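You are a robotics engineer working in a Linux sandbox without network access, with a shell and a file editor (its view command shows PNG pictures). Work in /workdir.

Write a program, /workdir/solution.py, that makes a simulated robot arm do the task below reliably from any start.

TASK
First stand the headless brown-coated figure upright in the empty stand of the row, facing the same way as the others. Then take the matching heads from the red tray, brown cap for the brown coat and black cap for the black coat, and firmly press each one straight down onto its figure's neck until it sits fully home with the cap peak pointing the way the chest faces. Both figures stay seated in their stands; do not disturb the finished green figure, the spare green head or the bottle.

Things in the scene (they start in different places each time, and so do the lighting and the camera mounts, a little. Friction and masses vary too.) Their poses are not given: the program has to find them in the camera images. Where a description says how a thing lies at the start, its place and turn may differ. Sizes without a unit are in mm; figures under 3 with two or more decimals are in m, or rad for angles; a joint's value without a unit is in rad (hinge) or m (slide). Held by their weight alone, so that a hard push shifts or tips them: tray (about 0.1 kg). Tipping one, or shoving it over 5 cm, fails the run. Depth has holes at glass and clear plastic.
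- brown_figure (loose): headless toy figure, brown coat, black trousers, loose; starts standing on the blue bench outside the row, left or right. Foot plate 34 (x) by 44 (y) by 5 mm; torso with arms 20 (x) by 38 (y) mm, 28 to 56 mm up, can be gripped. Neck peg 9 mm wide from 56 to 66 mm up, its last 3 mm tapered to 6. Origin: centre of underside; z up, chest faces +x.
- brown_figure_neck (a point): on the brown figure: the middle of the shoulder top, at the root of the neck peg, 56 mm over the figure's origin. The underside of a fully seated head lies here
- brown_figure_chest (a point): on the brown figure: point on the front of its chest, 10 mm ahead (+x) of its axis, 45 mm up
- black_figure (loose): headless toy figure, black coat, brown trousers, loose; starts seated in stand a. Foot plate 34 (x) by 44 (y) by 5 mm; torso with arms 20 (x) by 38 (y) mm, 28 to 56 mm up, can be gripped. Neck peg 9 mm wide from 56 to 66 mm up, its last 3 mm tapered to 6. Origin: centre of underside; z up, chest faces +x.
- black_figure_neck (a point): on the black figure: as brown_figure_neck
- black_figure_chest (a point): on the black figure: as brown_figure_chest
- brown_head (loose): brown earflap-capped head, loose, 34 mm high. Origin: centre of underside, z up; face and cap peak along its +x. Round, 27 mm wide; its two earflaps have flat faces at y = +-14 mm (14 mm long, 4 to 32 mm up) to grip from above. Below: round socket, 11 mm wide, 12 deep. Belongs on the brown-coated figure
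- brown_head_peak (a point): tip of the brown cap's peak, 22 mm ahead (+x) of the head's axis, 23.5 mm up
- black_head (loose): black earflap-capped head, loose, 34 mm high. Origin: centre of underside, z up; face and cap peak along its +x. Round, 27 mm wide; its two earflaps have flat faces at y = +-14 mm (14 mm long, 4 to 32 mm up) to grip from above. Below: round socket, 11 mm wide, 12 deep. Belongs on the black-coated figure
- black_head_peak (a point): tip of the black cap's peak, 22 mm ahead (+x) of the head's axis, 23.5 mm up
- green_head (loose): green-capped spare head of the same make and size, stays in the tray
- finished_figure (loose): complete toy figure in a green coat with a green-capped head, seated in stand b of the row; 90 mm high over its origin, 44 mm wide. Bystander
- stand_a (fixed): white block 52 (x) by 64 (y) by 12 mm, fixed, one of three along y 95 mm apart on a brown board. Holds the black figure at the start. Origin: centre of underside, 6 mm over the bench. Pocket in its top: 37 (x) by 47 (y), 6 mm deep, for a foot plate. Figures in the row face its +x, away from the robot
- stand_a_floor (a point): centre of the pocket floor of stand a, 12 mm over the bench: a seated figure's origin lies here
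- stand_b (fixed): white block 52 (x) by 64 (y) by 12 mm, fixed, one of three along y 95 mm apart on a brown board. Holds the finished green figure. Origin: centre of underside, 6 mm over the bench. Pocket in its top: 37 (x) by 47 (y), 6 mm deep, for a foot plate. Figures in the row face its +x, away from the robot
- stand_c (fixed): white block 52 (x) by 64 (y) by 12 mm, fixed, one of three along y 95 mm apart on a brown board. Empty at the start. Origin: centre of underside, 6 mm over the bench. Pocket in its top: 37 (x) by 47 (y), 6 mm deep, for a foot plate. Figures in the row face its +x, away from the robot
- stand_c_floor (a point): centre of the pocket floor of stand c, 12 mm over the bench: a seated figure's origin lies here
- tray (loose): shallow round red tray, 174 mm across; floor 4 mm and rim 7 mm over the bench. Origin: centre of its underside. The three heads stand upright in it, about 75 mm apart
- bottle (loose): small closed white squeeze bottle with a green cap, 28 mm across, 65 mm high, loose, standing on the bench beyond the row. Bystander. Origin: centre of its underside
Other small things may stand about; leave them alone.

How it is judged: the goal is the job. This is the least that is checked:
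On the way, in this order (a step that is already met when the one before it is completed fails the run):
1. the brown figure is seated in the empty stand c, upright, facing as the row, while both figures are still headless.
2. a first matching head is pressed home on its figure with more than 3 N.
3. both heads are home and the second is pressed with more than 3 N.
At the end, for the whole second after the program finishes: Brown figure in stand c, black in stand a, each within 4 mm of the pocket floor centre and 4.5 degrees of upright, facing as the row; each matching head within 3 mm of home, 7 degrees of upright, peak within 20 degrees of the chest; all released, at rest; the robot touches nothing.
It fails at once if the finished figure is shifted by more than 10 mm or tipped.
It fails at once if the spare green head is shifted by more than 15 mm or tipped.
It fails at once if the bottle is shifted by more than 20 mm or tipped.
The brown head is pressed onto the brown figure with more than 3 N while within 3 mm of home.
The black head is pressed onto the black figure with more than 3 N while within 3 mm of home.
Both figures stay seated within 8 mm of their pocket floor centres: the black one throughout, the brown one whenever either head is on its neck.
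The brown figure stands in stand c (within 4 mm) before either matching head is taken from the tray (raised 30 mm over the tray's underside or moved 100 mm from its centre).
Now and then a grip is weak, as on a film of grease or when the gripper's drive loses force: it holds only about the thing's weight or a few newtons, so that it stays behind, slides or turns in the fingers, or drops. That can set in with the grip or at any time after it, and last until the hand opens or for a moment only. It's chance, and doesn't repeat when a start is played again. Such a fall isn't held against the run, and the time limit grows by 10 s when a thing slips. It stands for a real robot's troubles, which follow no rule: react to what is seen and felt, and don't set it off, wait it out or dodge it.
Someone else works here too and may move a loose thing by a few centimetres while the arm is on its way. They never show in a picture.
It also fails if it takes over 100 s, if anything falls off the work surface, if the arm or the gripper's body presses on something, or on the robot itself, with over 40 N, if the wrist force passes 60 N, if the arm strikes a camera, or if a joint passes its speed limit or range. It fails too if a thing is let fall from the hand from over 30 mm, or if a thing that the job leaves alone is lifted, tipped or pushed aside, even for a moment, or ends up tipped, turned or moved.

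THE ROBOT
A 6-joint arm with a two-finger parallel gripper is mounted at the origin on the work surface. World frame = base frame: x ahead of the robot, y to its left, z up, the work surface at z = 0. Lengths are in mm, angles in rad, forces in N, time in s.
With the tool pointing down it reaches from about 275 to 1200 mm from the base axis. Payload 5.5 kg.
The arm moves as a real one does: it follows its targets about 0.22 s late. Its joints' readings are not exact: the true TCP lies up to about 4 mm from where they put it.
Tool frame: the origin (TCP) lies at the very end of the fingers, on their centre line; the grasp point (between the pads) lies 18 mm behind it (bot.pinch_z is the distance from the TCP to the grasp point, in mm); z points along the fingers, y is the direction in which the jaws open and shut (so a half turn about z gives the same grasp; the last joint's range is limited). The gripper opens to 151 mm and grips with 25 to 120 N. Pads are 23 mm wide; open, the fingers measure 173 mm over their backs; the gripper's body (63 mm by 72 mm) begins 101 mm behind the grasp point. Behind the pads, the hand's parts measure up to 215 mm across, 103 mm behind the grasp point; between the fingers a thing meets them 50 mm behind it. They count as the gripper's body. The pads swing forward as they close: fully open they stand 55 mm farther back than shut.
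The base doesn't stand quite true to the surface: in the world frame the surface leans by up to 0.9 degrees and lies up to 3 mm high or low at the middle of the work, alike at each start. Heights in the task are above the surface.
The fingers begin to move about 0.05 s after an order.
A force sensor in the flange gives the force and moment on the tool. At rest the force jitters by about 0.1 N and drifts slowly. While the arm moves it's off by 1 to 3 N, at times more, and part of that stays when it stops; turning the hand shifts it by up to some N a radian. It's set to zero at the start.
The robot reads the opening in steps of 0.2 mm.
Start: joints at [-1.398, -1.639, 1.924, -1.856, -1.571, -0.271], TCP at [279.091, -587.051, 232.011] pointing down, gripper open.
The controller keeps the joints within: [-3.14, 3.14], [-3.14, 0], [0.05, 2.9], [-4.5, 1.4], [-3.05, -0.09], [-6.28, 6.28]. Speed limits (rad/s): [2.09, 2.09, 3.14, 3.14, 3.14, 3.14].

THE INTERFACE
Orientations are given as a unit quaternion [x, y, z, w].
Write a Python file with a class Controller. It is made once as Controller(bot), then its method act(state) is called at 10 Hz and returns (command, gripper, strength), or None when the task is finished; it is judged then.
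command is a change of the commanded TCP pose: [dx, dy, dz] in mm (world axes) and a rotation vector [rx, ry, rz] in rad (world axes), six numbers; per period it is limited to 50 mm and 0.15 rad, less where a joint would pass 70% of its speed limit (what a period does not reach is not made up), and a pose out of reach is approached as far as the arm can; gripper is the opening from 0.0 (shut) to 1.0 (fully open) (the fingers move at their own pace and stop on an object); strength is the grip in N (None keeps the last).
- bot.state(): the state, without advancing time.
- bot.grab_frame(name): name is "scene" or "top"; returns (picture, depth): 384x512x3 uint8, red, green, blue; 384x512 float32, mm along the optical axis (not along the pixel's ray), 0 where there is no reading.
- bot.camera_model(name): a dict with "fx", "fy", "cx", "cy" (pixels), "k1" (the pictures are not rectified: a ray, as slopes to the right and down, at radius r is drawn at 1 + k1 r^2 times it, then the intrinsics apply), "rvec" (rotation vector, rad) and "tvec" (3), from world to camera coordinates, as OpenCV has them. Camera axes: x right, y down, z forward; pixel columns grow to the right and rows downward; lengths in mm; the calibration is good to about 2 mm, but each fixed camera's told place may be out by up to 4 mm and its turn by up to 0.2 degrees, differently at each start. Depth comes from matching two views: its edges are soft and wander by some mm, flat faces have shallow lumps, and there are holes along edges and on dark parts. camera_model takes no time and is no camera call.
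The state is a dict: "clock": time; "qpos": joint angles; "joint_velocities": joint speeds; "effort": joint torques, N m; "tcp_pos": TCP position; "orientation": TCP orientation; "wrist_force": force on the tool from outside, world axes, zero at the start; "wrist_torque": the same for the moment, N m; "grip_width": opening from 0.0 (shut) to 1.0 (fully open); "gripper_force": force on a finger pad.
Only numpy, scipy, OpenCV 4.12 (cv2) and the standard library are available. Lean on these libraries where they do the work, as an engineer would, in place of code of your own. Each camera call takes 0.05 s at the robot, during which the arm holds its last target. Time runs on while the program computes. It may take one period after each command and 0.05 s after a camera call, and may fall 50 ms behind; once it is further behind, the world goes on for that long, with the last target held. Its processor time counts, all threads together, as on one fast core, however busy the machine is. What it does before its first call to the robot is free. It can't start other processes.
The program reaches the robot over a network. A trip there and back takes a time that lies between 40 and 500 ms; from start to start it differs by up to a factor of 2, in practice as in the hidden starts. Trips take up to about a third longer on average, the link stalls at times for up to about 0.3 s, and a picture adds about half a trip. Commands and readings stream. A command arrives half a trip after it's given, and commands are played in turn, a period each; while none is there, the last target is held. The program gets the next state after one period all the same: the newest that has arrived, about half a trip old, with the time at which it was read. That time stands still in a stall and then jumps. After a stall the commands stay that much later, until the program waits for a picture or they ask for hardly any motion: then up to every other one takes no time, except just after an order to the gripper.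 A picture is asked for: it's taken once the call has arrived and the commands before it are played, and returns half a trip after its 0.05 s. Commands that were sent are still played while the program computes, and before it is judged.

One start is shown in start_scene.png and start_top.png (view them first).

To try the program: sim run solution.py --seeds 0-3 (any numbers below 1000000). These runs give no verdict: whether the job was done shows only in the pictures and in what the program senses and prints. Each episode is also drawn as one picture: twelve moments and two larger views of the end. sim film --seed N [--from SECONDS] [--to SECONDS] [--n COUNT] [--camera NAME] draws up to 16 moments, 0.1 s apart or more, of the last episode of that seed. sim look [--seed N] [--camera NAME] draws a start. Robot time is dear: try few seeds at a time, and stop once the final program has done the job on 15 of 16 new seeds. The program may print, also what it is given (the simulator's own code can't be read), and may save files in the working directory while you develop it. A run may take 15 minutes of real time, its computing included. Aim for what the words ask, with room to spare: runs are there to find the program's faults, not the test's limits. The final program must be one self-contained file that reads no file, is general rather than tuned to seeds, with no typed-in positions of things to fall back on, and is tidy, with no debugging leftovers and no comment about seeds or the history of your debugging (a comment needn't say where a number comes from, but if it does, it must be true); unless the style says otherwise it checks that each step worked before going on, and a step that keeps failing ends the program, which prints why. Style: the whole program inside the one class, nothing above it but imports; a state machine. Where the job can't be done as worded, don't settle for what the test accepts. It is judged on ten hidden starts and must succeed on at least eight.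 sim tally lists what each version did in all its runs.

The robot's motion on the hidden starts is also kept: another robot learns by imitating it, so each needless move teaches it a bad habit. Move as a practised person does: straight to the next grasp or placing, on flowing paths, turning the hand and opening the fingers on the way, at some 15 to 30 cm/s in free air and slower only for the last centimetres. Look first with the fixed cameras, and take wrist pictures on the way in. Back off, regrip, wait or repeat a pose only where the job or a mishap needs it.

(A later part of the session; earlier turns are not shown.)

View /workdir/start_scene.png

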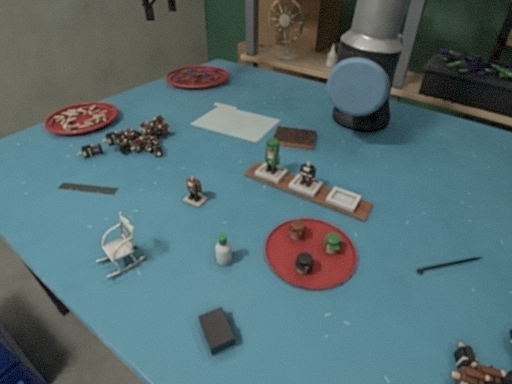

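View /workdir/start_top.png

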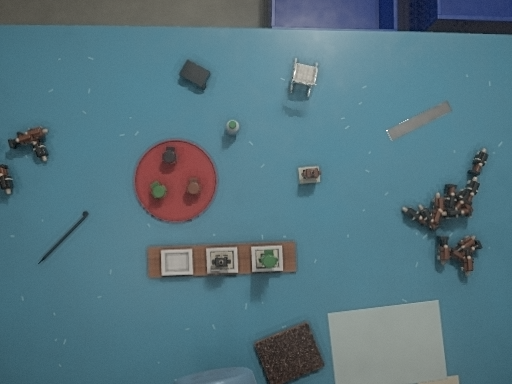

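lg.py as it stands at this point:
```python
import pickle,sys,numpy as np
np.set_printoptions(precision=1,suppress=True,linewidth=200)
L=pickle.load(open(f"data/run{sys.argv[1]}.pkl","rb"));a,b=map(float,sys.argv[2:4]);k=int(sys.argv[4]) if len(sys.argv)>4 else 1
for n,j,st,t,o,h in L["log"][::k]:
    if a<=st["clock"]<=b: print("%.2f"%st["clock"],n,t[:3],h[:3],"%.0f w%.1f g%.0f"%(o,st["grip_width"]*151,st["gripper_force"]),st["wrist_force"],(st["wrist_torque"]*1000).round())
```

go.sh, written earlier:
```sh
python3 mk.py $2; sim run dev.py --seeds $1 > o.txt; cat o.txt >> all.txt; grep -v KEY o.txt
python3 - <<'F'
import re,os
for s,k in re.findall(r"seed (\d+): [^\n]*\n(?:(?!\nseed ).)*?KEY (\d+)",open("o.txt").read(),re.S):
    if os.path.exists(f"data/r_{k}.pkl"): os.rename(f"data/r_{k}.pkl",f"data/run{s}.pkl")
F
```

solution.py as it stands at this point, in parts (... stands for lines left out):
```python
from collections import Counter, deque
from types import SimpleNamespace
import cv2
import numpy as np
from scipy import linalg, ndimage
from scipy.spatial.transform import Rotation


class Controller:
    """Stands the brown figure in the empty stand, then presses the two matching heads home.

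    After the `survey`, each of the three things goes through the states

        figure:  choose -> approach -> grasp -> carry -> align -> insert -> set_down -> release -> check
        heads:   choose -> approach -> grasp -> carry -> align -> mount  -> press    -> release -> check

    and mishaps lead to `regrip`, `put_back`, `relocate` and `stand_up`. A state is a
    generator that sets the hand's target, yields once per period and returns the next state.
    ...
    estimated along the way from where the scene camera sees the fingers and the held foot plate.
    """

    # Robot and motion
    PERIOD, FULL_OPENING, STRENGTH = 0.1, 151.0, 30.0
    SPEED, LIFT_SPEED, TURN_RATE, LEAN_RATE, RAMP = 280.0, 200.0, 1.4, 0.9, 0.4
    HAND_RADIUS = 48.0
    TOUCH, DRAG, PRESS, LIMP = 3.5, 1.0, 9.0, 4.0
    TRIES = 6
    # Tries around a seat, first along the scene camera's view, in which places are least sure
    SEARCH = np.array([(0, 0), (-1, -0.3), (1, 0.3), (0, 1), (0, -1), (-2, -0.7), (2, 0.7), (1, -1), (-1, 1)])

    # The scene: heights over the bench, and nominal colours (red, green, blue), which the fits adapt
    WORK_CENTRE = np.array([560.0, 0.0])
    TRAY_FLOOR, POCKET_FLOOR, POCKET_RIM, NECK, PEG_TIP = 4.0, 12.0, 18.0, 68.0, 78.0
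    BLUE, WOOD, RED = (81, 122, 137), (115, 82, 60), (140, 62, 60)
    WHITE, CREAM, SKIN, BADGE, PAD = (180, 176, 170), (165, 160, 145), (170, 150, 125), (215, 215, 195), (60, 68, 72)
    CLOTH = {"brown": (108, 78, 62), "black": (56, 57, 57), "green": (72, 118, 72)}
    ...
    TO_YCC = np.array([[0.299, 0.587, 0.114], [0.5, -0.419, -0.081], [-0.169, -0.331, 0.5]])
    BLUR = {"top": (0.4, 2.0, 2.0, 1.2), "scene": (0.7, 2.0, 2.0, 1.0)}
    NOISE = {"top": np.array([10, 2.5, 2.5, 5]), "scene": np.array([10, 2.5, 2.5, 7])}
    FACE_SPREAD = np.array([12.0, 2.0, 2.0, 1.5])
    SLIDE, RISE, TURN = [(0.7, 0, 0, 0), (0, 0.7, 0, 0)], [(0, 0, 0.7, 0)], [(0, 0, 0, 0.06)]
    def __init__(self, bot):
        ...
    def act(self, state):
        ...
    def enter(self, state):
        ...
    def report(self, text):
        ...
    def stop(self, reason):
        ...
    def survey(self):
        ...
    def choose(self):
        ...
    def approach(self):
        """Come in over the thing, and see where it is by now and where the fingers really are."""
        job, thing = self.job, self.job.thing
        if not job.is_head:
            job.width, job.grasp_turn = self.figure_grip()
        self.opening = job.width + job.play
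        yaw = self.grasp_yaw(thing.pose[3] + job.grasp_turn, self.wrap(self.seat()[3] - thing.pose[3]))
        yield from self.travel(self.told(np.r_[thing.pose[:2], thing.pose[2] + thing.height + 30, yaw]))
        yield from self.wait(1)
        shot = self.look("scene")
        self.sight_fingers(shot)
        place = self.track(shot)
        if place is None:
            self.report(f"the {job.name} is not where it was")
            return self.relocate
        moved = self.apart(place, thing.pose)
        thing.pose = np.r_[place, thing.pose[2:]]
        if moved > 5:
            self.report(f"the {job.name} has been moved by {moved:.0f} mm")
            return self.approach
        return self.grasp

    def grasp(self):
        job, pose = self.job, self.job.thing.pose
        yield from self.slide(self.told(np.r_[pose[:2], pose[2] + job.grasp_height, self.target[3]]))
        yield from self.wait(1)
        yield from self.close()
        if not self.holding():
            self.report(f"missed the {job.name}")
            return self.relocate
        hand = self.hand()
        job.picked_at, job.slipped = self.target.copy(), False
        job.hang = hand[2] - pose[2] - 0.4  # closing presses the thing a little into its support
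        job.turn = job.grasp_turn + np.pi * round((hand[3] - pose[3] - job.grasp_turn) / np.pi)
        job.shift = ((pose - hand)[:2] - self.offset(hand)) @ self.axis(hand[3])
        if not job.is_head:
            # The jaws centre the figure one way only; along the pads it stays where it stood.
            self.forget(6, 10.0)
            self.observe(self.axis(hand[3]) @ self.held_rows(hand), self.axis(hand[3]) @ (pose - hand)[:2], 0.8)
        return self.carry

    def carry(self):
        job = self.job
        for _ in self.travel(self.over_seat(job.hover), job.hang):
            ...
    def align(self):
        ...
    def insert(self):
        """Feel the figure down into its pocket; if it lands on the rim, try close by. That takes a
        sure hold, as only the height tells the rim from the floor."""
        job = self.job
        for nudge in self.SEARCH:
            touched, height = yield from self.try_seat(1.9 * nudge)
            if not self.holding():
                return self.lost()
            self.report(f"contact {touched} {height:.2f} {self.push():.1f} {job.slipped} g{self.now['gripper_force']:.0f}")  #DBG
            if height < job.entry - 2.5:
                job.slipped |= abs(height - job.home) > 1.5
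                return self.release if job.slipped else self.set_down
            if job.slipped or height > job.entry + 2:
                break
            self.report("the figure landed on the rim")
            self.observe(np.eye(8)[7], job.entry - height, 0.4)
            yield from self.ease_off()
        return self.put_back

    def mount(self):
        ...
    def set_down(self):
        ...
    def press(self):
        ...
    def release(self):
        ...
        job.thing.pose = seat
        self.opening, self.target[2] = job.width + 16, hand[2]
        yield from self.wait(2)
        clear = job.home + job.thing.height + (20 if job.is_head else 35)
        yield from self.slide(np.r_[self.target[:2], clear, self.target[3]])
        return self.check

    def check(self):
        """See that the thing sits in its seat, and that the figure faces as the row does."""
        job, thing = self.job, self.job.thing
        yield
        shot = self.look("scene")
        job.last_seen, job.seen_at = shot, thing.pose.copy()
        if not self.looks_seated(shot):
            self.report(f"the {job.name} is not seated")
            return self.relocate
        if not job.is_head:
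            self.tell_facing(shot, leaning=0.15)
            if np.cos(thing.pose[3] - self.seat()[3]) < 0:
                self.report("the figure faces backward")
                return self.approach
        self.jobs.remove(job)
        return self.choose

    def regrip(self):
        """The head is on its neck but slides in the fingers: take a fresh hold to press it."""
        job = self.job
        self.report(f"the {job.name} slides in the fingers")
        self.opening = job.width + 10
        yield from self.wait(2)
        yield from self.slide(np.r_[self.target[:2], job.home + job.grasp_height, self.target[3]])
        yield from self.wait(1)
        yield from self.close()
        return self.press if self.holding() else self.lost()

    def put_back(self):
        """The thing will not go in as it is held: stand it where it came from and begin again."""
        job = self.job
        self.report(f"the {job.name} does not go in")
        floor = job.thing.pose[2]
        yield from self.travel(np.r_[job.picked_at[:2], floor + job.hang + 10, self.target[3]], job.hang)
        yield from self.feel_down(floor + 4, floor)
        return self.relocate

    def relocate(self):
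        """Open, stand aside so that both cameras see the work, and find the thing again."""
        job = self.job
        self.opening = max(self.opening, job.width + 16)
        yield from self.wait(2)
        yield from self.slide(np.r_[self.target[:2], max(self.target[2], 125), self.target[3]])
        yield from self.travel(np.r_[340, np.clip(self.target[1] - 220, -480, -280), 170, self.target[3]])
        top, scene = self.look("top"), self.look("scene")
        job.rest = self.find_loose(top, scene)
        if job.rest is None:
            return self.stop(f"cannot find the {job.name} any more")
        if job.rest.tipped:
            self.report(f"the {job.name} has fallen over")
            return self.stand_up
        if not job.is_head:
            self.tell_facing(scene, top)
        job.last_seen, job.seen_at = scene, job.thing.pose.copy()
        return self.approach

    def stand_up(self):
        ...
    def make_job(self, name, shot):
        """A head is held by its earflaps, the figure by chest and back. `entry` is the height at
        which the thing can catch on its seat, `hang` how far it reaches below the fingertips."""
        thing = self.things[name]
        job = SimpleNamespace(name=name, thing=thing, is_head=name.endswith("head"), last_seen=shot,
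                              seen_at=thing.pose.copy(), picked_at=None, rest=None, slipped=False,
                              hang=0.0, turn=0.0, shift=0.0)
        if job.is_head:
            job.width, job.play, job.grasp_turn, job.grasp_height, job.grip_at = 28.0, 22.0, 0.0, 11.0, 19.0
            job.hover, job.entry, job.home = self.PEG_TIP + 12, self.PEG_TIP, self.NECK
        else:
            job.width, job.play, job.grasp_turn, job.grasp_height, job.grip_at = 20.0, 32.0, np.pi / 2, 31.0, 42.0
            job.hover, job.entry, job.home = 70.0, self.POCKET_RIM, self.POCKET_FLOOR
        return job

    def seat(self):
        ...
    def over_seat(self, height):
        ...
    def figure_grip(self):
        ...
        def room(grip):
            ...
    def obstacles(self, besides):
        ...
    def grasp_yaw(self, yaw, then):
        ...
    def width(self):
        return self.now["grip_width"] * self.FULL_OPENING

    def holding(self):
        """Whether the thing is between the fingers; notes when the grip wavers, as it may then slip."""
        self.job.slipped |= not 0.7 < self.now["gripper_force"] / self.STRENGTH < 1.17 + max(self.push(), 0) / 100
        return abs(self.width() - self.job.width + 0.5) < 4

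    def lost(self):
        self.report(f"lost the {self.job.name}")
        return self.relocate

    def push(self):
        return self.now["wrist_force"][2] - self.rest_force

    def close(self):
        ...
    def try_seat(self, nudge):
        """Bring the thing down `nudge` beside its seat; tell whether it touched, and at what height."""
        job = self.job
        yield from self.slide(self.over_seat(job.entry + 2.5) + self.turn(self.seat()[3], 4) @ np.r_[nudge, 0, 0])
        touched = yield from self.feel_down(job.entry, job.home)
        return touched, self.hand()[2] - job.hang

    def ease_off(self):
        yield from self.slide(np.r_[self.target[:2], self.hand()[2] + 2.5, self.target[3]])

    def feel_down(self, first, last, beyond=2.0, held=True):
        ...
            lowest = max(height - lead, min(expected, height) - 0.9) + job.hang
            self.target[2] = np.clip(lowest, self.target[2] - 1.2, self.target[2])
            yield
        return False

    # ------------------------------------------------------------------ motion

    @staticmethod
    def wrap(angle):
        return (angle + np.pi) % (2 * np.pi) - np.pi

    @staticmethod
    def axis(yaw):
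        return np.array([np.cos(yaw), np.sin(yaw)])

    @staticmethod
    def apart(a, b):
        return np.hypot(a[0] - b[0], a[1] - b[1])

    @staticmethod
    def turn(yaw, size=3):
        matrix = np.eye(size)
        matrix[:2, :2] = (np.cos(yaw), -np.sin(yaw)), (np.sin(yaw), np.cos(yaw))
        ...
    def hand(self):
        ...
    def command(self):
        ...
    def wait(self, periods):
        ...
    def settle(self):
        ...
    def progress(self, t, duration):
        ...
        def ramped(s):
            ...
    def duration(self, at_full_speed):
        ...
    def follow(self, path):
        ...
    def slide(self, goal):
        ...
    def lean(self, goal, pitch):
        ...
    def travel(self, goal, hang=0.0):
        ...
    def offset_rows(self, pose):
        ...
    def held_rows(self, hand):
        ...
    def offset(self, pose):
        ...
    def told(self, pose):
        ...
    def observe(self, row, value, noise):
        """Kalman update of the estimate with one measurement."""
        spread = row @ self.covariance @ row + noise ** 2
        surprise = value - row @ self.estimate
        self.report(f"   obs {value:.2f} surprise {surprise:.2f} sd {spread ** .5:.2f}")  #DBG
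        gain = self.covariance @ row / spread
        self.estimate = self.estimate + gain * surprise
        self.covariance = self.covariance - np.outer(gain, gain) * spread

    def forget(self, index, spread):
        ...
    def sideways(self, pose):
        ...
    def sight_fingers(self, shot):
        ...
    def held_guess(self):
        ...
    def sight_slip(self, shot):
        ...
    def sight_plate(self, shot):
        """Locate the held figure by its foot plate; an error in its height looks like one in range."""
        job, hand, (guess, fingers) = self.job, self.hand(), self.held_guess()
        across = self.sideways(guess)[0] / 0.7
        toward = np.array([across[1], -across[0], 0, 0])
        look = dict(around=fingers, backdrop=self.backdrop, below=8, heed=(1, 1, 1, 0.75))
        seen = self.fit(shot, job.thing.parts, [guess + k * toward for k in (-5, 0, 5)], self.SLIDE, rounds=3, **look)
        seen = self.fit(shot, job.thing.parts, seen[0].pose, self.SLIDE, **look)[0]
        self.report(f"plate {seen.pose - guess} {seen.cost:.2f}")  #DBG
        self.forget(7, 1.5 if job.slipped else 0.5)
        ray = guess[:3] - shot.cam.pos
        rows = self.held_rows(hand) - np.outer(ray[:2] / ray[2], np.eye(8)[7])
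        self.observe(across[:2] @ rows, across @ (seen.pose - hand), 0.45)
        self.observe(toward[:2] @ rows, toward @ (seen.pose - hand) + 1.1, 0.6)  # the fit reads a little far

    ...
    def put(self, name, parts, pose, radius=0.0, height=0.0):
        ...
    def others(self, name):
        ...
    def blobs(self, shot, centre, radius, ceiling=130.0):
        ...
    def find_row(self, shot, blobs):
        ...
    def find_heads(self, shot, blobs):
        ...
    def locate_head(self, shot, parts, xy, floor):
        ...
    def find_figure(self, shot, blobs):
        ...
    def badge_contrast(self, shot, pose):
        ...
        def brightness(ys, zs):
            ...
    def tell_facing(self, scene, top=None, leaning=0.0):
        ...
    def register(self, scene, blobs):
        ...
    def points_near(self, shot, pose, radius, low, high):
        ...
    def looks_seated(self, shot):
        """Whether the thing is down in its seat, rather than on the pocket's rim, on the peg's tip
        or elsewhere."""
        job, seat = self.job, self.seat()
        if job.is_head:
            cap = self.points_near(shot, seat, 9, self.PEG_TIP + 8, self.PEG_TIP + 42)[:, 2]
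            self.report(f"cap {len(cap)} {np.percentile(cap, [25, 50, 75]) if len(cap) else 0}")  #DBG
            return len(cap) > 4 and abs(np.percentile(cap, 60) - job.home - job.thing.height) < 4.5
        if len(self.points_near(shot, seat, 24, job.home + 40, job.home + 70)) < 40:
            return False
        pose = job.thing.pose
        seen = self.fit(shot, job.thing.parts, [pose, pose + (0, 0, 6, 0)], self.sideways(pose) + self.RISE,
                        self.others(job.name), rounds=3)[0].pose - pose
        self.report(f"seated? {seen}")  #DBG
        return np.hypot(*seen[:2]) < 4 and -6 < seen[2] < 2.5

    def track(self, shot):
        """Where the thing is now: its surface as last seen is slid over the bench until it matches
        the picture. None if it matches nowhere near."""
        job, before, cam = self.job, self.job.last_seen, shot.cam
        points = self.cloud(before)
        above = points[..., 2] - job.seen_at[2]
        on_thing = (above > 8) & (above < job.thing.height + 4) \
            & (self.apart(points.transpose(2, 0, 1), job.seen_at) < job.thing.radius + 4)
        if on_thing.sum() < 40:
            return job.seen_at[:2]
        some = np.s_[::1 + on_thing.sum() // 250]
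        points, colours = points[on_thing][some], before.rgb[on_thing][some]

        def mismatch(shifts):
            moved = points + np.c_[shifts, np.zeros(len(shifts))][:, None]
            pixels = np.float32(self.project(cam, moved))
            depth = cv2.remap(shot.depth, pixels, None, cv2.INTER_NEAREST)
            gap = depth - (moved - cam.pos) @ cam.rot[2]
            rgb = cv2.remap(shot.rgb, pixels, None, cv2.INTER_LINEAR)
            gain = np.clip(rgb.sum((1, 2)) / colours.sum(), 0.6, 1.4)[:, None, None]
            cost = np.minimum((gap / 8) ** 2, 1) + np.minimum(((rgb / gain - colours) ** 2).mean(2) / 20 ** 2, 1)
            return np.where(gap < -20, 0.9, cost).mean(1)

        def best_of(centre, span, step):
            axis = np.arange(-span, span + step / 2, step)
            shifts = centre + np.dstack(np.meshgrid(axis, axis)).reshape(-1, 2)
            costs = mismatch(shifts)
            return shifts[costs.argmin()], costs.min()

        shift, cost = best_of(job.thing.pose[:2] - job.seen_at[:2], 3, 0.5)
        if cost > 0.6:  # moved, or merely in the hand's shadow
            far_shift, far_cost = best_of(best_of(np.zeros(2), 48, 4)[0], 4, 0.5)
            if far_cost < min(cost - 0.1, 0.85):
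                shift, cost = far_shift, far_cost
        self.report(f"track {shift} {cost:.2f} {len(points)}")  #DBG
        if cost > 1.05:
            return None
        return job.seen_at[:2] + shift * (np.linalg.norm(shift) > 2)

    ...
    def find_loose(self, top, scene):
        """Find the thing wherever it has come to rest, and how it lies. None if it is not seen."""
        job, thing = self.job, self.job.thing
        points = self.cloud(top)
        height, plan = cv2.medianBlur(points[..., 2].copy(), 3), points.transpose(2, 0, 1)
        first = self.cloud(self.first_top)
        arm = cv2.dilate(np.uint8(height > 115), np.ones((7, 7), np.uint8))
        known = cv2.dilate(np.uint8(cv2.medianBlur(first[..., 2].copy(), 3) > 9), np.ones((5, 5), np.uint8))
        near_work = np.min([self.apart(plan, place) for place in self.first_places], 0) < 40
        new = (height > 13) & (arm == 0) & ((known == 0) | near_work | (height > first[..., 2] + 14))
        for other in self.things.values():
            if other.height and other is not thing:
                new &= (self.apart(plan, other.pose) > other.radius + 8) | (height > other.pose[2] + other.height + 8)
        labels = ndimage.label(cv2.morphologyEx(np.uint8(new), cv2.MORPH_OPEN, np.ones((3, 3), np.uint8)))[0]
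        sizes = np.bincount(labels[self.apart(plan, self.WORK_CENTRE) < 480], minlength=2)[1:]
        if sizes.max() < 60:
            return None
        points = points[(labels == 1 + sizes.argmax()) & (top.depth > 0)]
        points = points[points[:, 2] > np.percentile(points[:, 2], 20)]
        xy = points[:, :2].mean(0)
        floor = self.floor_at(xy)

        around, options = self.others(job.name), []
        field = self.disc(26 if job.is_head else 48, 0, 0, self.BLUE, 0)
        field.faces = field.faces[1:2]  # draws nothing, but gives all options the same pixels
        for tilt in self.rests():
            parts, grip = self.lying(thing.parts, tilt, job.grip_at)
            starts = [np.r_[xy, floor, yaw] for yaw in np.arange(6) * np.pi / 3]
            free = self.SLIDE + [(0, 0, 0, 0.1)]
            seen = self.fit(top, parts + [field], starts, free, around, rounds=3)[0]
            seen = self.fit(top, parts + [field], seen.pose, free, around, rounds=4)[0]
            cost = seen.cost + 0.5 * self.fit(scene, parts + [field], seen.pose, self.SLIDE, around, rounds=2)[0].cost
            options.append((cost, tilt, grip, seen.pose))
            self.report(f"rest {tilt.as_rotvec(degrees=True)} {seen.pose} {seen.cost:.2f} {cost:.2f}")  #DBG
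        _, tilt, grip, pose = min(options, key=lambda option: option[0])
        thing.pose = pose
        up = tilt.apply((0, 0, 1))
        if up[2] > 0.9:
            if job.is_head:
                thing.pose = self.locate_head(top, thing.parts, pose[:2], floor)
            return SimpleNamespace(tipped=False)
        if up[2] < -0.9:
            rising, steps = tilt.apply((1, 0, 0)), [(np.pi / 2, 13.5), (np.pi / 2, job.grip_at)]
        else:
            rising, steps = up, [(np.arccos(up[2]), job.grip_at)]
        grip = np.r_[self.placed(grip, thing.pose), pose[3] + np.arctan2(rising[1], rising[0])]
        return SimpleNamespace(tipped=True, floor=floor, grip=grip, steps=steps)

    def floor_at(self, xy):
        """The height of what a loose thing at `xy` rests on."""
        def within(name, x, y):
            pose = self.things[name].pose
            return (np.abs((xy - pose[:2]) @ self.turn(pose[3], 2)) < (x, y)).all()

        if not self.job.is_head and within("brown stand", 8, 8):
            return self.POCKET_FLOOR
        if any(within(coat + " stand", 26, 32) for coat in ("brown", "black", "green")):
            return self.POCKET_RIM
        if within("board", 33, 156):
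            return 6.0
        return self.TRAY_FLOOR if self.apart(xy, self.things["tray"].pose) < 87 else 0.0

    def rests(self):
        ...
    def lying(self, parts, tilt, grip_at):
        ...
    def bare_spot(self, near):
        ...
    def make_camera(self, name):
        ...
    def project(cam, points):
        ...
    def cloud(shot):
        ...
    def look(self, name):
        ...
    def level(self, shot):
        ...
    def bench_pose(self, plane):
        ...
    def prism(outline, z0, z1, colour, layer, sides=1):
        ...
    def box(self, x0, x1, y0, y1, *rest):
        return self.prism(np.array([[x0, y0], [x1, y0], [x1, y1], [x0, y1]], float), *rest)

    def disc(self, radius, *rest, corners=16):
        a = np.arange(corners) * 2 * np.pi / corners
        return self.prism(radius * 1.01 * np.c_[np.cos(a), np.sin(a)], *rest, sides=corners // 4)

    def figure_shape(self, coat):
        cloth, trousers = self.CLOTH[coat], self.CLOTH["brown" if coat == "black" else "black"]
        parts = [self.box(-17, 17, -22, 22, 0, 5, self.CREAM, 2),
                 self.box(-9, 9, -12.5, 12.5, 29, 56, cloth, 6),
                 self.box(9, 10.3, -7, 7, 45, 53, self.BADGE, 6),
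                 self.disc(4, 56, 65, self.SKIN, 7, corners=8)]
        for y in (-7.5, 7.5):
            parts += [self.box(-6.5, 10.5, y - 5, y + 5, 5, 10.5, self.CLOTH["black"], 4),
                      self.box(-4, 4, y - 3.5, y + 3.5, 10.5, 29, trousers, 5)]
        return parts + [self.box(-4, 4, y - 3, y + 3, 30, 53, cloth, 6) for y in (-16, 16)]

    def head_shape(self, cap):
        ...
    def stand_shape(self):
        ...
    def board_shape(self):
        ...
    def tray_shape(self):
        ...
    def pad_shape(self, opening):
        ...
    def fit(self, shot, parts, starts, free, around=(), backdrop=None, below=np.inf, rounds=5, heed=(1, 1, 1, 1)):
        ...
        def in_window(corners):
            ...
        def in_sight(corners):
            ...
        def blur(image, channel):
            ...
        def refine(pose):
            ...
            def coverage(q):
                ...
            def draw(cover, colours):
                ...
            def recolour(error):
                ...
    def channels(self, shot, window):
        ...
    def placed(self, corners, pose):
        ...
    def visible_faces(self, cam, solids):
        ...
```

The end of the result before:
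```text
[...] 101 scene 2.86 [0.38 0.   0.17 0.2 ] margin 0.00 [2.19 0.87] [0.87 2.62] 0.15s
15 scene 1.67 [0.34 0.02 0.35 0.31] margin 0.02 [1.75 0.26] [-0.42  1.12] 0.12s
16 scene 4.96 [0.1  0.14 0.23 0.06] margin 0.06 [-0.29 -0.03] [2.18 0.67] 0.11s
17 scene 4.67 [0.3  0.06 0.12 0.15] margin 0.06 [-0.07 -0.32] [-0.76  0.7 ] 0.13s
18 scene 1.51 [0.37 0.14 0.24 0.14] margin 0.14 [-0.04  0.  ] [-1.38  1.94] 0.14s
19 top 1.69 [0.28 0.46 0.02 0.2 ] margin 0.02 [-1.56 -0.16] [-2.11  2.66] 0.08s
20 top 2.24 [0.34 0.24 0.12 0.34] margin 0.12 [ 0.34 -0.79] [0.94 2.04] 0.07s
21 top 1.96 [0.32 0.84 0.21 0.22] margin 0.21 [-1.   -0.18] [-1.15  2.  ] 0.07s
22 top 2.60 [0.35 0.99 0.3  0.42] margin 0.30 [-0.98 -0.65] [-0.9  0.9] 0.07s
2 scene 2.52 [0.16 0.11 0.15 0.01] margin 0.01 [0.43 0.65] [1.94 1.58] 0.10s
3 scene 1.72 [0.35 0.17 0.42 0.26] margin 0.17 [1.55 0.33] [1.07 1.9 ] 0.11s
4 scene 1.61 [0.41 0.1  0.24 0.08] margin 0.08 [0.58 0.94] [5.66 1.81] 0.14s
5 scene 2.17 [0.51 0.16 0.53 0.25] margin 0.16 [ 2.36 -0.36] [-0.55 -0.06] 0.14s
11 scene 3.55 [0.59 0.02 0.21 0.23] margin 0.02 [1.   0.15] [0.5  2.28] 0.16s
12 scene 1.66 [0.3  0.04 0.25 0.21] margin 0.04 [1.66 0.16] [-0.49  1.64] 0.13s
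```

```bash
cd /workdir && python3 - <<'E'
exec(open("ed.py").read())
between("    def check(self):","    def regrip(self):",'''    def check(self):
        """See that the thing sits in its seat; if that is not plain, both cameras must decide."""
        yield
        shot = self.look("scene")
        if not self.looks_seated(shot):
            self.report(f"the {self.job.name} may not be seated")
            return self.relocate
        return self.accept(shot)

''')
rep('''        if not job.is_head:
            self.tell_facing(scene, top)
        job.last_seen, job.seen_at = scene, job.thing.pose.copy()
        return self.approach
''','''        if not job.is_head:
            off_seat = self.apart(job.thing.pose, self.seat())
            if off_seat < 3.5 and self.seated_margin(top) + self.seated_margin(scene) > -0.05:
                job.thing.pose[2:] = self.seat()[2:]
                return self.accept(scene)
            job.askew = off_seat < 40
            self.tell_facing(scene, top)
        job.last_seen, job.seen_at = scene, job.thing.pose.copy()
        return self.approach
''')
rep('''    def lost(self):
''','''    def accept(self, shot):
        """The thing is seated, which ends its job, unless it is the figure and faces backward."""
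        job, thing = self.job, self.job.thing
        job.last_seen, job.seen_at, job.askew = shot, thing.pose.copy(), False
        if not job.is_head:
            self.tell_facing(shot, leaning=0.15)
            if np.cos(thing.pose[3] - self.seat()[3]) < 0:
                self.report("the figure faces backward")
                return self.approach
        self.jobs.remove(job)
        return self.choose

    def lost(self):
''')
rep('''pose - hand)[:2], 0.8)
        return self.carry''','''pose - hand)[:2], 0.8)
        if self.apart(pose, self.seat()) > 40:
            job.origin = pose.copy()
        return self.put_back if job.askew else self.carry''')
between('''        """The thing will not go in as it is held''',"    def relocate",'''        """The thing will not go in as it is held: stand it where it came from and begin again."""
        job = self.job
        self.report(f"the {job.name} does not go in as it is held")
        floor = job.origin[2]
        yield from self.travel(self.told(np.r_[job.origin[:2], floor + job.hang + 10, self.target[3]]), job.hang)
        yield from self.feel_down(floor + 4, floor)
        return self.relocate

''')
rep('''seen_at=thing.pose.copy(), picked_at=None, rest=None, slipped=False,
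                              hang=0.0, turn=0.0, shift=0.0)''','''seen_at=thing.pose.copy(), origin=thing.pose.copy(), picked_at=None, rest=None,
                              slipped=False, askew=False, hang=0.0, turn=0.0, shift=0.0)''')
between("        pose = job.thing.pose\n        seen = self.fit(shot, job.thing.parts, [pose, pose + (0, 0, 6, 0)]","    def track(",'''        return self.seated_margin(shot) > (0.03 if job.slipped else -0.1)

    def seated_margin(self, shot):
        """How much better the figure fits the picture standing on the pocket floor than leaning
        with one edge of its plate on the rim."""
        job, seat, costs = self.job, self.seat(), []
        for x, y in ((0, 0), (1, 0), (-1, 0), (0, 1), (0, -1)):
            edge = 3.0 * np.array([x, y, abs(x + y)])
            tilt = Rotation.from_rotvec((6 * y / 44, -6 * x / 34, 0))
            parts = [SimpleNamespace(**{**vars(part), "corners": tilt.apply(part.corners) + edge})
                     for part in job.thing.parts]
            field = self.unseen(self.box(-24, 24, -28, 28, 0, 68, self.BLUE, 0))
            costs.append(self.fit(shot, parts + [field], seat, self.SLIDE, self.others(job.name), rounds=3)[0].cost)
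        self.report(f"margin {shot.cam.name} {np.array(costs) - costs[0]}")  #DBG
        return min(costs[1:]) - costs[0]

''')
rep('''        field = self.disc(26 if job.is_head else 48, 0, 0, self.BLUE, 0)
        field.faces = field.faces[1:2]  # draws nothing, but gives all options the same pixels
''','''        field = self.unseen(self.disc(26 if job.is_head else 48, 0, 0, self.BLUE, 0))
''')
rep('''    def figure_shape(self''','''    @staticmethod
    def unseen(part):
        """A part that draws nothing, but makes rival shapes be compared on the same pixels."""
        part.faces = part.faces[1:2]
        return part

    def figure_shape(self''')
rep('''        if not self.job.is_head and within("brown stand", 8, 8):
            return self.POCKET_FLOOR
''','''        if self.apart(xy, self.seat()) < 12:
            return self.job.home
''')
rep("+ 1.1, 0.6)","+ 1.0, 0.6)")
rep("            touched, height = yield from self.try_seat(1.9 * nudge)","            touched, height = yield from self.try_seat(1.9 * nudge)")
save()
E
cat > hook9.py <<'E'

Dev=Controller
class Controller(Dev):
    once=False
    def insert(s):
        if s.once: return (yield from Base.insert(s))
        s.once=True
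        r=yield from s.try_seat(np.array(CASE)); print("case",CASE,r); s.job.slipped=True
        return s.release
    def choose(s):
        if s.once: s.jobs=[]
        return (yield from Base.choose(s))
E
i=44; for c in "(-3.5,0)" "(3.5,0)" "(0,-3.5)" "(0,0)"; do (cat hook9.py; echo "CASE=$c") > h.py; bash go.sh $i h.py | grep -v "obs\|register\|printed\|drawn\|fingers \[\|track\|rest \[ *-\?[0-9]*\.[0-9]* *-"; i=$((i+1)); done
```

```text
seed 44: ran (16.34 s, 1.08 s of it while the program computed)
  peaks (forces smoothed over 0.04 s; joint_speed as a share of its limit): {'wrist_N': 10.62, 'joint_speed': 0.24}
      0.4 s: facing -0.98 0.40
      9.3 s: slip [ 1.01 -0.25 -7.27  0.  ]
      9.3 s: plate [ 0.48 -0.13  0.    0.  ] 1.65
    case (-3.5, 0) (True, np.float64(11.784617391830949))
     13.2 s: placed [-3.43 -0.1 ] est [ 3.06 -2.59 -0.   -0.    0.    0.   -0.25 -0.35]
     14.7 s: margin scene [0.   0.26 0.25 0.3  0.07]
     14.7 s: facing 0.78 0.55
     14.9 s: done
1 run
seed 45: ran (40.11 s, 3.17 s of it while the program computed)
  peaks (forces smoothed over 0.04 s; joint_speed as a share of its limit): {'wrist_N': 22.08, 'joint_speed': 0.42}
      0.3 s: facing -0.95 0.40
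      7.7 s: plate [1.69 0.94 0.   0.  ] 1.72
    case (3.5, 0) (True, np.float64(18.118285880033838))
      9.7 s: placed [3.52 0.01] est [ 6.25 -3.92 -0.    0.    0.   -0.   -0.61 -0.29]
     11.0 s: margin scene [ 0.   -0.35  0.39  0.28 -0.2 ]
     11.0 s: the brown figure may not be seated
     13.8 s: rest [0. 0. 0.] [459.53 -22.33  12.     0.12] 1.59 2.35
     13.8 s: facing 0.92 -0.28
     18.5 s: the brown figure does not go in as it is held
     26.9 s: rest [0. 0. 0.] [588.41 -84.61   0.     0.12] 0.71 1.16
     26.9 s: facing 0.82 0.40
     33.3 s: plate [-0.33  0.38  0.    0.  ] 1.61
     37.0 s: contact True 12.38 9.4 False g32
     37.1 s: placed [ 0.39 -0.28] est [ 6.17 -3.47 -0.    0.    0.   -0.   -0.65 -0.32]
     38.5 s: margin scene [0.   0.31 0.13 0.28 0.17]
     38.5 s: facing 0.90 0.55
     38.7 s: done
1 run
seed 46: ran (43.73 s, 3.21 s of it while the program computed)
  peaks (forces smoothed over 0.04 s; joint_speed as a share of its limit): {'wrist_N': 16.68, 'joint_speed': 0.32}
      0.4 s: facing -0.91 0.40
      8.7 s: plate [ 1.74 -1.75  0.    0.  ] 1.29
    case (0, -3.5) (True, np.float64(18.158051439073894))
     10.6 s: placed [ 0.   -3.49] est [3.18 0.02 0.   0.   0.   0.   2.06 0.12]
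     12.0 s: margin scene [ 0.    0.02  0.14  0.23 -0.38]
     12.0 s: the brown figure may not be seated
     15.4 s: rest [0. 0. 0.] [516.2  133.29  12.     3.17] 1.38 2.05
     15.4 s: margin top [ 0.    0.18  0.12  0.18 -0.17]
     15.4 s: margin scene [ 0.    0.04  0.05  0.22 -0.29]
     15.4 s: facing -0.96 -0.34
     20.9 s: the brown figure does not go in as it is held
     29.9 s: rest [0. 0. 0.] [674.68 166.42   0.     3.17] 0.81 1.22
     29.9 s: facing -0.93 0.40
     37.2 s: plate [-1.16 -1.33  0.    0.  ] 1.23
     40.6 s: contact True 12.24 3.6 False g31
     40.7 s: placed [ 0.12 -0.08] est [ 2.98 -0.08 -0.    0.    0.    0.    0.64 -0.11]
     42.1 s: margin scene [0.   0.39 0.14 0.43 0.33]
     42.1 s: facing 0.95 0.55
     42.3 s: done
1 run
seed 47: ran (15.95 s, 1.04 s of it while the program computed)
  peaks (forces smoothed over 0.04 s; joint_speed as a share of its limit): {'wrist_N': 14.43, 'joint_speed': 0.45}
      0.4 s: facing -0.05 0.48
      9.1 s: plate [ 6.57 13.98  0.    0.  ] 1.98
    case (0, 0) (True, np.float64(12.441046859301913))
     12.8 s: placed [ 0.11 -0.02] est [ 7.24  4.75 -0.    0.    0.   -0.    8.46 -0.29]
     14.2 s: margin scene [0.   0.34 0.1  0.15 0.2 ]
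     14.2 s: facing 0.85 0.55
     14.3 s: done
1 run
```

```bash
cd /workdir && python3 lg.py 44 5.5 14 3; python3 - <<'E'
import pickle,numpy as np,cv2
T=[]
for sd,st in ((44,"align"),(44,"check"),(45,"check"),(46,"check"),(47,"check")):
    L=pickle.load(open(f"/workdir/data/run{sd}.pkl","rb"))
    f=[x for x in L["fits"] if x[0]==st][-1]; s=L["shots"][f[2]]
    p=(f[7][:3]+(0,0,25)-f[4])@f[3].T; m=L["models"]["scene"]
    u,v=int(p[0]/p[2]*m["fx"]+m["cx"]),int(p[1]/p[2]*m["fy"]+m["cy"])
    T.append(cv2.resize(s[3][v-30:v+30,u-30:u+30],None,fx=6,fy=6,interpolation=cv2.INTER_CUBIC))
cv2.imwrite("/workdir/a.png",np.hstack(T)[...,::-1])
E
```

View /workdir/a.png

```text
5.57 grasp [689.5   7.8  56.8] [691.9   5.1  94.7] 52 w52.0 g0 [-1.5  0.3  0.8] [33. 12. 23.]
5.87 grasp [689.5   7.8  31.6] [690.4   7.   72.7] 52 w52.0 g0 [0.8 1.1 0.5] [36. 15. 30.]
6.17 grasp [689.5   7.8  31. ] [689.4   7.7  40.3] 0 w52.0 g0 [-1.5  0.3 -0.3] [29. 18. 23.]
6.47 grasp [689.5   7.8  31. ] [689.4   7.8  31.6] 0 w33.7 g0 [-1.3 -0.3  0.5] [38. -0. 17.]
6.77 carry [689.5   7.8  38.1] [689.8   7.7  31.4] 0 w18.7 g32 [-2.4 -0.   6.6] [182. 660.   2.]
7.07 carry [684.2   2.2  90.1] [689.3   7.9  33.1] 0 w18.7 g31 [-0.6  0.2 -1.6] [16. 34. 20.]
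7.37 carry [636.3 -49.1 146.8] [687.9   6.1  66.2] 0 w18.7 g31 [-2.7 -0.1 -1.2] [169. -97.  34.]
7.67 carry [ 579.4 -109.9  161. ] [659.2 -26.1 123.1] 0 w19.8 g5 [ 0.7  0.2 -0.2] [112. -46.  17.]
7.97 carry [ 522.5 -170.8  160. ] [605.2 -84.4 157.3] 0 w18.0 g36 [ 0.1 -0.7  0.8] [-53.  78.  -4.]
8.25 carry [ 487.5 -208.3  122.7] [ 552.7 -140.1  160.9] 0 w18.0 g36 [ 0.1 -0.8  0.1] [ 33.  25. -10.]
8.57 carry [ 486.8 -209.   101. ] [ 501.3 -195.   142.4] 0 w18.0 g36 [-0.9 -0.8 -1. ] [-164.  181.  -23.]
8.86 align [ 486.8 -209.   101. ] [ 487.7 -208.   108.2] 0 w18.0 g36 [ 0.2 -0.7 -0.9] [ -0.  38. -34.]
9.52 insert [ 484.9 -209.3   95.5] [ 486.7 -209.   101. ] 0 w18.0 g36 [ 0.5 -0.5 -0.2] [ 40.   5. -24.]
9.82 insert [ 482.7 -209.5   64.3] [ 486.2 -209.2   99.1] 0 w18.0 g36 [-0.4 -0.6 -0.2] [ 44.   2. -16.]
10.12 insert [ 482.7 -209.5   58.8] [ 483.3 -209.6   77.3] 0 w18.0 g36 [ 0.5 -0.7  0.1] [ 29.   6. -35.]
10.43 insert [ 482.7 -209.5   58.8] [ 482.6 -209.4   60.4] 0 w18.0 g36 [ 0.5 -0.7 -0.5] [39. 10. -8.]
10.72 insert [ 482.7 -209.5   57.2] [ 482.6 -209.5   58.8] 0 w18.0 g36 [ 0.7 -0.2 -0.1] [ 35.   8. -23.]
11.02 insert [ 482.7 -209.5   56. ] [ 482.6 -209.5   57.6] 0 w18.0 g36 [ 0.9 -0.7  0.4] [ 29.   3. -14.]
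11.32 insert [ 482.7 -209.5   55.4] [ 482.6 -209.5   56.6] 0 w18.0 g36 [-0.  -0.9 -0.3] [ 37.  19. -28.]
11.62 insert [ 482.7 -209.5   54. ] [ 482.6 -209.5   55.6] 0 w18.0 g36 [ 0.3 -0.5 -0.3] [ 38.  13. -15.]
11.93 insert [ 482.7 -209.5   53.3] [ 482.6 -209.5   54.9] 0 w18.0 g36 [ 0.7 -0.9 -0.1] [ 32.   7. -28.]
12.22 insert [ 482.7 -209.5   52.1] [ 482.6 -209.5   53.7] 0 w18.0 g36 [ 0.5 -1.2 -0.6] [ 30.  -0. -38.]
12.53 insert [ 482.7 -209.5   50.9] [ 482.6 -209.5   52.5] 0 w18.0 g36 [ 0.9 -0.6 -0.7] [ 36.  16. -22.]
12.82 insert [ 482.7 -209.5   49.8] [ 482.6 -209.5   51.4] 0 w18.0 g36 [ 1.  -1.3 -0.3] [ 35.  -2. -39.]
13.12 insert [ 482.7 -209.5   49.4] [ 482.6 -209.5   50.3] 0 w18.0 g36 [ 0.9 -0.9  0.1] [ 34.   4. -26.]
13.43 release [ 482.7 -209.5   50.7] [ 483.  -209.8   50. ] 36 w19.6 g11 [ 0.7 -0.8  0.7] [  3. -70. -28.]
13.71 release [ 482.7 -209.5   74.9] [ 482.7 -209.5   50.1] 36 w36.0 g0 [ 0.7 -1.2  0.6] [ 31.   5. -34.]
```

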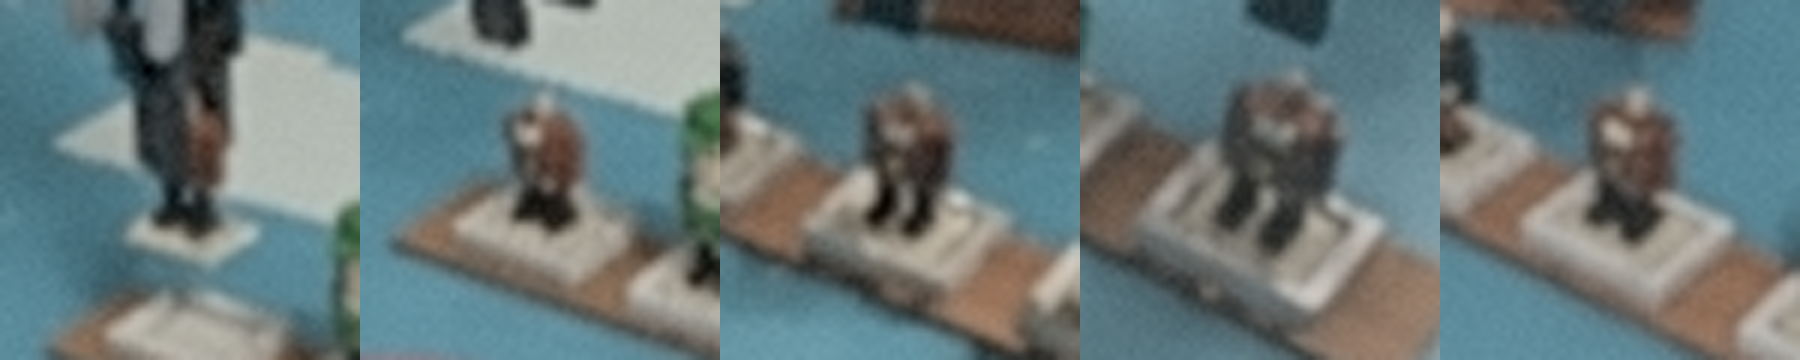

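```bash
cd /workdir && python3 - <<'E'
exec(open("ed.py").read())
rep('''            if job.slipped or height > job.entry + 2:
                break''','''            if self.now["gripper_force"] < self.FIRM or height > job.entry + 2:
                break''')
rep("TOUCH, DRAG, PRESS, LIMP = 3.5, 1.0, 9.0, 4.0","TOUCH, DRAG, PRESS, LIMP, FIRM = 3.5, 1.0, 9.0, 4.0, 21.0")
rep('''        self.job.slipped |= not 0.7 < self.now["gripper_force"] / self.STRENGTH < 1.17 + max(self.push(), 0) / 100
''','''        self.job.slipped |= not self.FIRM < self.now["gripper_force"] < self.STRENGTH + 5 + 0.3 * max(self.push(), 0)
''')
rep('''        yield from self.slide(self.over_seat(job.entry + 2.5) + self.turn(self.seat()[3], 4) @ np.r_[nudge, 0, 0])
''','''        nudge = self.turn(self.seat()[3], 4) @ np.r_[nudge, 0, 0]
        yield from self.slide(self.over_seat(job.entry + self.clearance()) + nudge)
''')
rep('''self.hand()[2] + 2.5, self.target[3]])
''','''self.hand()[2] + self.clearance(), self.target[3]])

    def clearance(self):
        """How far to keep over the seat while moving sideways; after a slip, heights are less sure."""
        return 8.0 if self.job.slipped else 2.5
''')
rep('''try close by. That takes a
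        sure hold, as only the height tells the rim from the floor."""''','''try close by. That takes a
        firm hold, as only the height tells the rim from the floor."""''')
save()
open("dbg_version.py","w").write(s)
s="".join(l for l in s.splitlines(True) if "#DBG" not in l)
rep('''        surprise = value - row @ self.estimate
        gain = self.covariance @ row / spread
        self.estimate = self.estimate + gain * surprise
''','''        gain = self.covariance @ row / spread
        self.estimate = self.estimate + gain * (value - row @ self.estimate)
''')
rep("After the `survey`, each of the three things goes through the states","After the `survey`, the three things go through the states")
rep("touched, height = yield from self.try_seat(1.9 * nudge)","touched, height = yield from self.try_seat(1.9 * nudge)")
rep("job.slipped |= abs(height - job.home) > 1.5","job.slipped |= not touched or abs(height - job.home) > 1.5")
save()
print(max(map(len,s.splitlines())))
E
sed -n 196,335p solution.py; sim run solution.py --seeds 200-203
```

```text
119
        return self.insert

    def insert(self):
        """Feel the figure down into its pocket; if it lands on the rim, try close by. That takes a
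        firm hold, as only the height tells the rim from the floor."""
        job = self.job
        for nudge in self.SEARCH:
            touched, height = yield from self.try_seat(1.9 * nudge)
            if not self.holding():
                return self.lost()
            if height < job.entry - 2.5:
                job.slipped |= not touched or abs(height - job.home) > 1.5
                return self.release if job.slipped else self.set_down
            if self.now["gripper_force"] < self.FIRM or height > job.entry + 2:
                break
            self.report("the figure landed on the rim")
            self.observe(np.eye(8)[7], job.entry - height, 0.4)
            yield from self.ease_off()
        return self.put_back

    def mount(self):
        """Feel the head down over its peg; if it lands on the tip, try close by."""
        job = self.job
        for nudge in self.SEARCH:
            touched, height = yield from self.try_seat(3.0 * nudge)
            if not self.holding():
                return self.lost()
            if touched and height < job.home + 2.5 and not job.slipped:
                return self.press
            yield
            if self.looks_seated(self.look("scene")):
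                return self.press if touched else self.regrip
            self.report(f"the {job.name} landed on the peg's tip")
            job.hang += height - job.entry
            yield from self.ease_off()
        return self.put_back

    def set_down(self):
        """The figure stands on the pocket floor, which tells its height and roughly its place."""
        job, hand = self.job, self.hand()
        self.observe(np.eye(8)[7], job.home - (hand[2] - job.hang), 0.3)
        for row, error in zip(self.held_rows(hand), (self.seat() - hand)[:2]):
            self.observe(row, error, 1.0)
        yield
        return self.release

    def press(self):
        """Push the head home, and make sure by the force that it was pressed."""
        job = self.job
        start = self.hand()[2]
        while self.push() < self.PRESS:
            if not self.holding() or self.hand()[2] < start - 2.5:
                return self.regrip
            self.target[2] = self.hand()[2] - 0.8
            yield
        self.report(f"pressed the {job.name} with {self.push():.0f} N")
        yield
        return self.release

    def release(self):
        job, hand, seat = self.job, self.hand(), self.seat()
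        if not job.is_head:
            place = (hand + np.r_[self.held_rows(hand) @ self.estimate, 0, 0] - seat) @ self.turn(seat[3], 4)
            seat = seat + self.turn(seat[3], 4) @ np.r_[np.clip(place[:2], -1.5, 1.5), 0, 0]
        job.thing.pose = seat
        self.opening, self.target[2] = job.width + 16, hand[2]
        yield from self.wait(2)
        clear = job.home + job.thing.height + (20 if job.is_head else 35)
        yield from self.slide(np.r_[self.target[:2], clear, self.target[3]])
        return self.check

    def check(self):
        """See that the thing sits in its seat; if that is not plain, both cameras must decide."""
        yield
        shot = self.look("scene")
        if not self.looks_seated(shot):
            self.report(f"the {self.job.name} may not be seated")
            return self.relocate
        return self.accept(shot)

    def regrip(self):
        """The head is on its neck but slides in the fingers: take a fresh hold to press it."""
        job = self.job
        self.report(f"the {job.name} slides in the fingers")
        self.opening = job.width + 10
        yield from self.wait(2)
        yield from self.slide(np.r_[self.target[:2], job.home + job.grasp_height, self.target[3]])
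        yield from self.wait(1)
        yield from self.close()
        return self.press if self.holding() else self.lost()

    def put_back(self):
        """The thing will not go in as it is held: stand it where it came from and begin again."""
        job = self.job
        self.report(f"the {job.name} does not go in as it is held")
        floor = job.origin[2]
        yield from self.travel(self.told(np.r_[job.origin[:2], floor + job.hang + 10, self.target[3]]), job.hang)
        yield from self.feel_down(floor + 4, floor)
        return self.relocate

    def relocate(self):
        """Open, stand aside so that both cameras see the work, and find the thing again."""
        job = self.job
        self.opening = max(self.opening, job.width + 16)
        yield from self.wait(2)
        yield from self.slide(np.r_[self.target[:2], max(self.target[2], 125), self.target[3]])
        yield from self.travel(np.r_[340, np.clip(self.target[1] - 220, -480, -280), 170, self.target[3]])
        top, scene = self.look("top"), self.look("scene")
        job.rest = self.find_loose(top, scene)
        if job.rest is None:
            return self.stop(f"cannot find the {job.name} any more")
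        if job.rest.tipped:
            self.report(f"the {job.name} has fallen over")
            return self.stand_up
        if not job.is_head:
            off_seat = self.apart(job.thing.pose, self.seat())
            if off_seat < 3.5 and self.seated_margin(top) + self.seated_margin(scene) > -0.05:
                job.thing.pose[2:] = self.seat()[2:]
                return self.accept(scene)
            job.askew = off_seat < 40
            self.tell_facing(scene, top)
        job.last_seen, job.seen_at = scene, job.thing.pose.copy()
        return self.approach

    def stand_up(self):
        """Take a fallen thing to a bare spot and right it there: grip it with the hand leaning one
        way and lean the hand the other way, a quarter turn at a time."""
        job, rest = self.job, self.job.rest
        spot = self.bare_spot(rest.grip)
        if spot is None:
            return self.stop(f"no room to stand the {job.name} up")
        crosswise = np.arctan2(spot[1], spot[0]) + np.pi / 2
        swing = (crosswise - rest.grip[3] + np.pi / 2) % np.pi - np.pi / 2
        yaw = self.grasp_yaw(rest.grip[3], swing)
        side = np.sign(np.cos(yaw - rest.grip[3]))
        level = rest.grip[2] - rest.floor
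        tips = rest.floor + max(level - 6, 7)
        self.opening = 62.0
        yield from self.travel(self.told(np.r_[rest.grip[:2], rest.grip[2] + 45, yaw]))
        yield from self.slide(self.told(np.r_[rest.grip[:2], tips + 3, yaw]))
seed 200: ran (34.07 s, 0.92 s of it while the program computed)
  peaks (forces smoothed over 0.04 s; joint_speed as a share of its limit): {'wrist_N': 17.87, 'joint_speed': 0.35}
  printed:
     21.4 s: pressed the brown head with 9 N
     31.2 s: pressed the black head with 13 N
     32.7 s: done
seed 201: ran (37.7 s, 0.9 s of it while the program computed)
  peaks (forces smoothed over 0.04 s; joint_speed as a share of its limit): {'wrist_N': 24.61, 'joint_speed': 0.49}
  printed:
     24.2 s: pressed the brown head with 11 N
     34.8 s: pressed the black head with 11 N
     36.3 s: done
seed 202: ran (45.94 s, 1.97 s of it while the program computed)
  peaks (forces smoothed over 0.04 s; joint_speed as a share of its limit): {'wrist_N': 21.45, 'joint_speed': 0.48}
  printed:
      6.9 s: lost the brown figure
     19.8 s: the figure landed on the rim
     21.2 s: the figure landed on the rim
     22.4 s: the figure landed on the rim
     34.2 s: pressed the brown head with 11 N
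     43.2 s: pressed the black head with 10 N
     44.6 s: done
seed 203: ran (36.22 s, 1.03 s of it while the program computed)
  peaks (forces smoothed over 0.04 s; joint_speed as a share of its limit): {'wrist_N': 23.4, 'joint_speed': 0.43}; upsets: ['brown_figure was moved 23 mm at 3.4 s']
  printed:
      4.1 s: the brown figure has been moved by 22 mm
     23.1 s: pressed the brown head with 14 N
     33.4 s: pressed the black head with 16 N
     34.8 s: done
seed 200 drawn, picture: /workdir/pics/film_86_200.png
seed 201 drawn, picture: /workdir/pics/film_86_201.png
seed 202 drawn, picture: /workdir/pics/film_86_202.png
seed 203 drawn, picture: /workdir/pics/film_86_203.png
4 run
```

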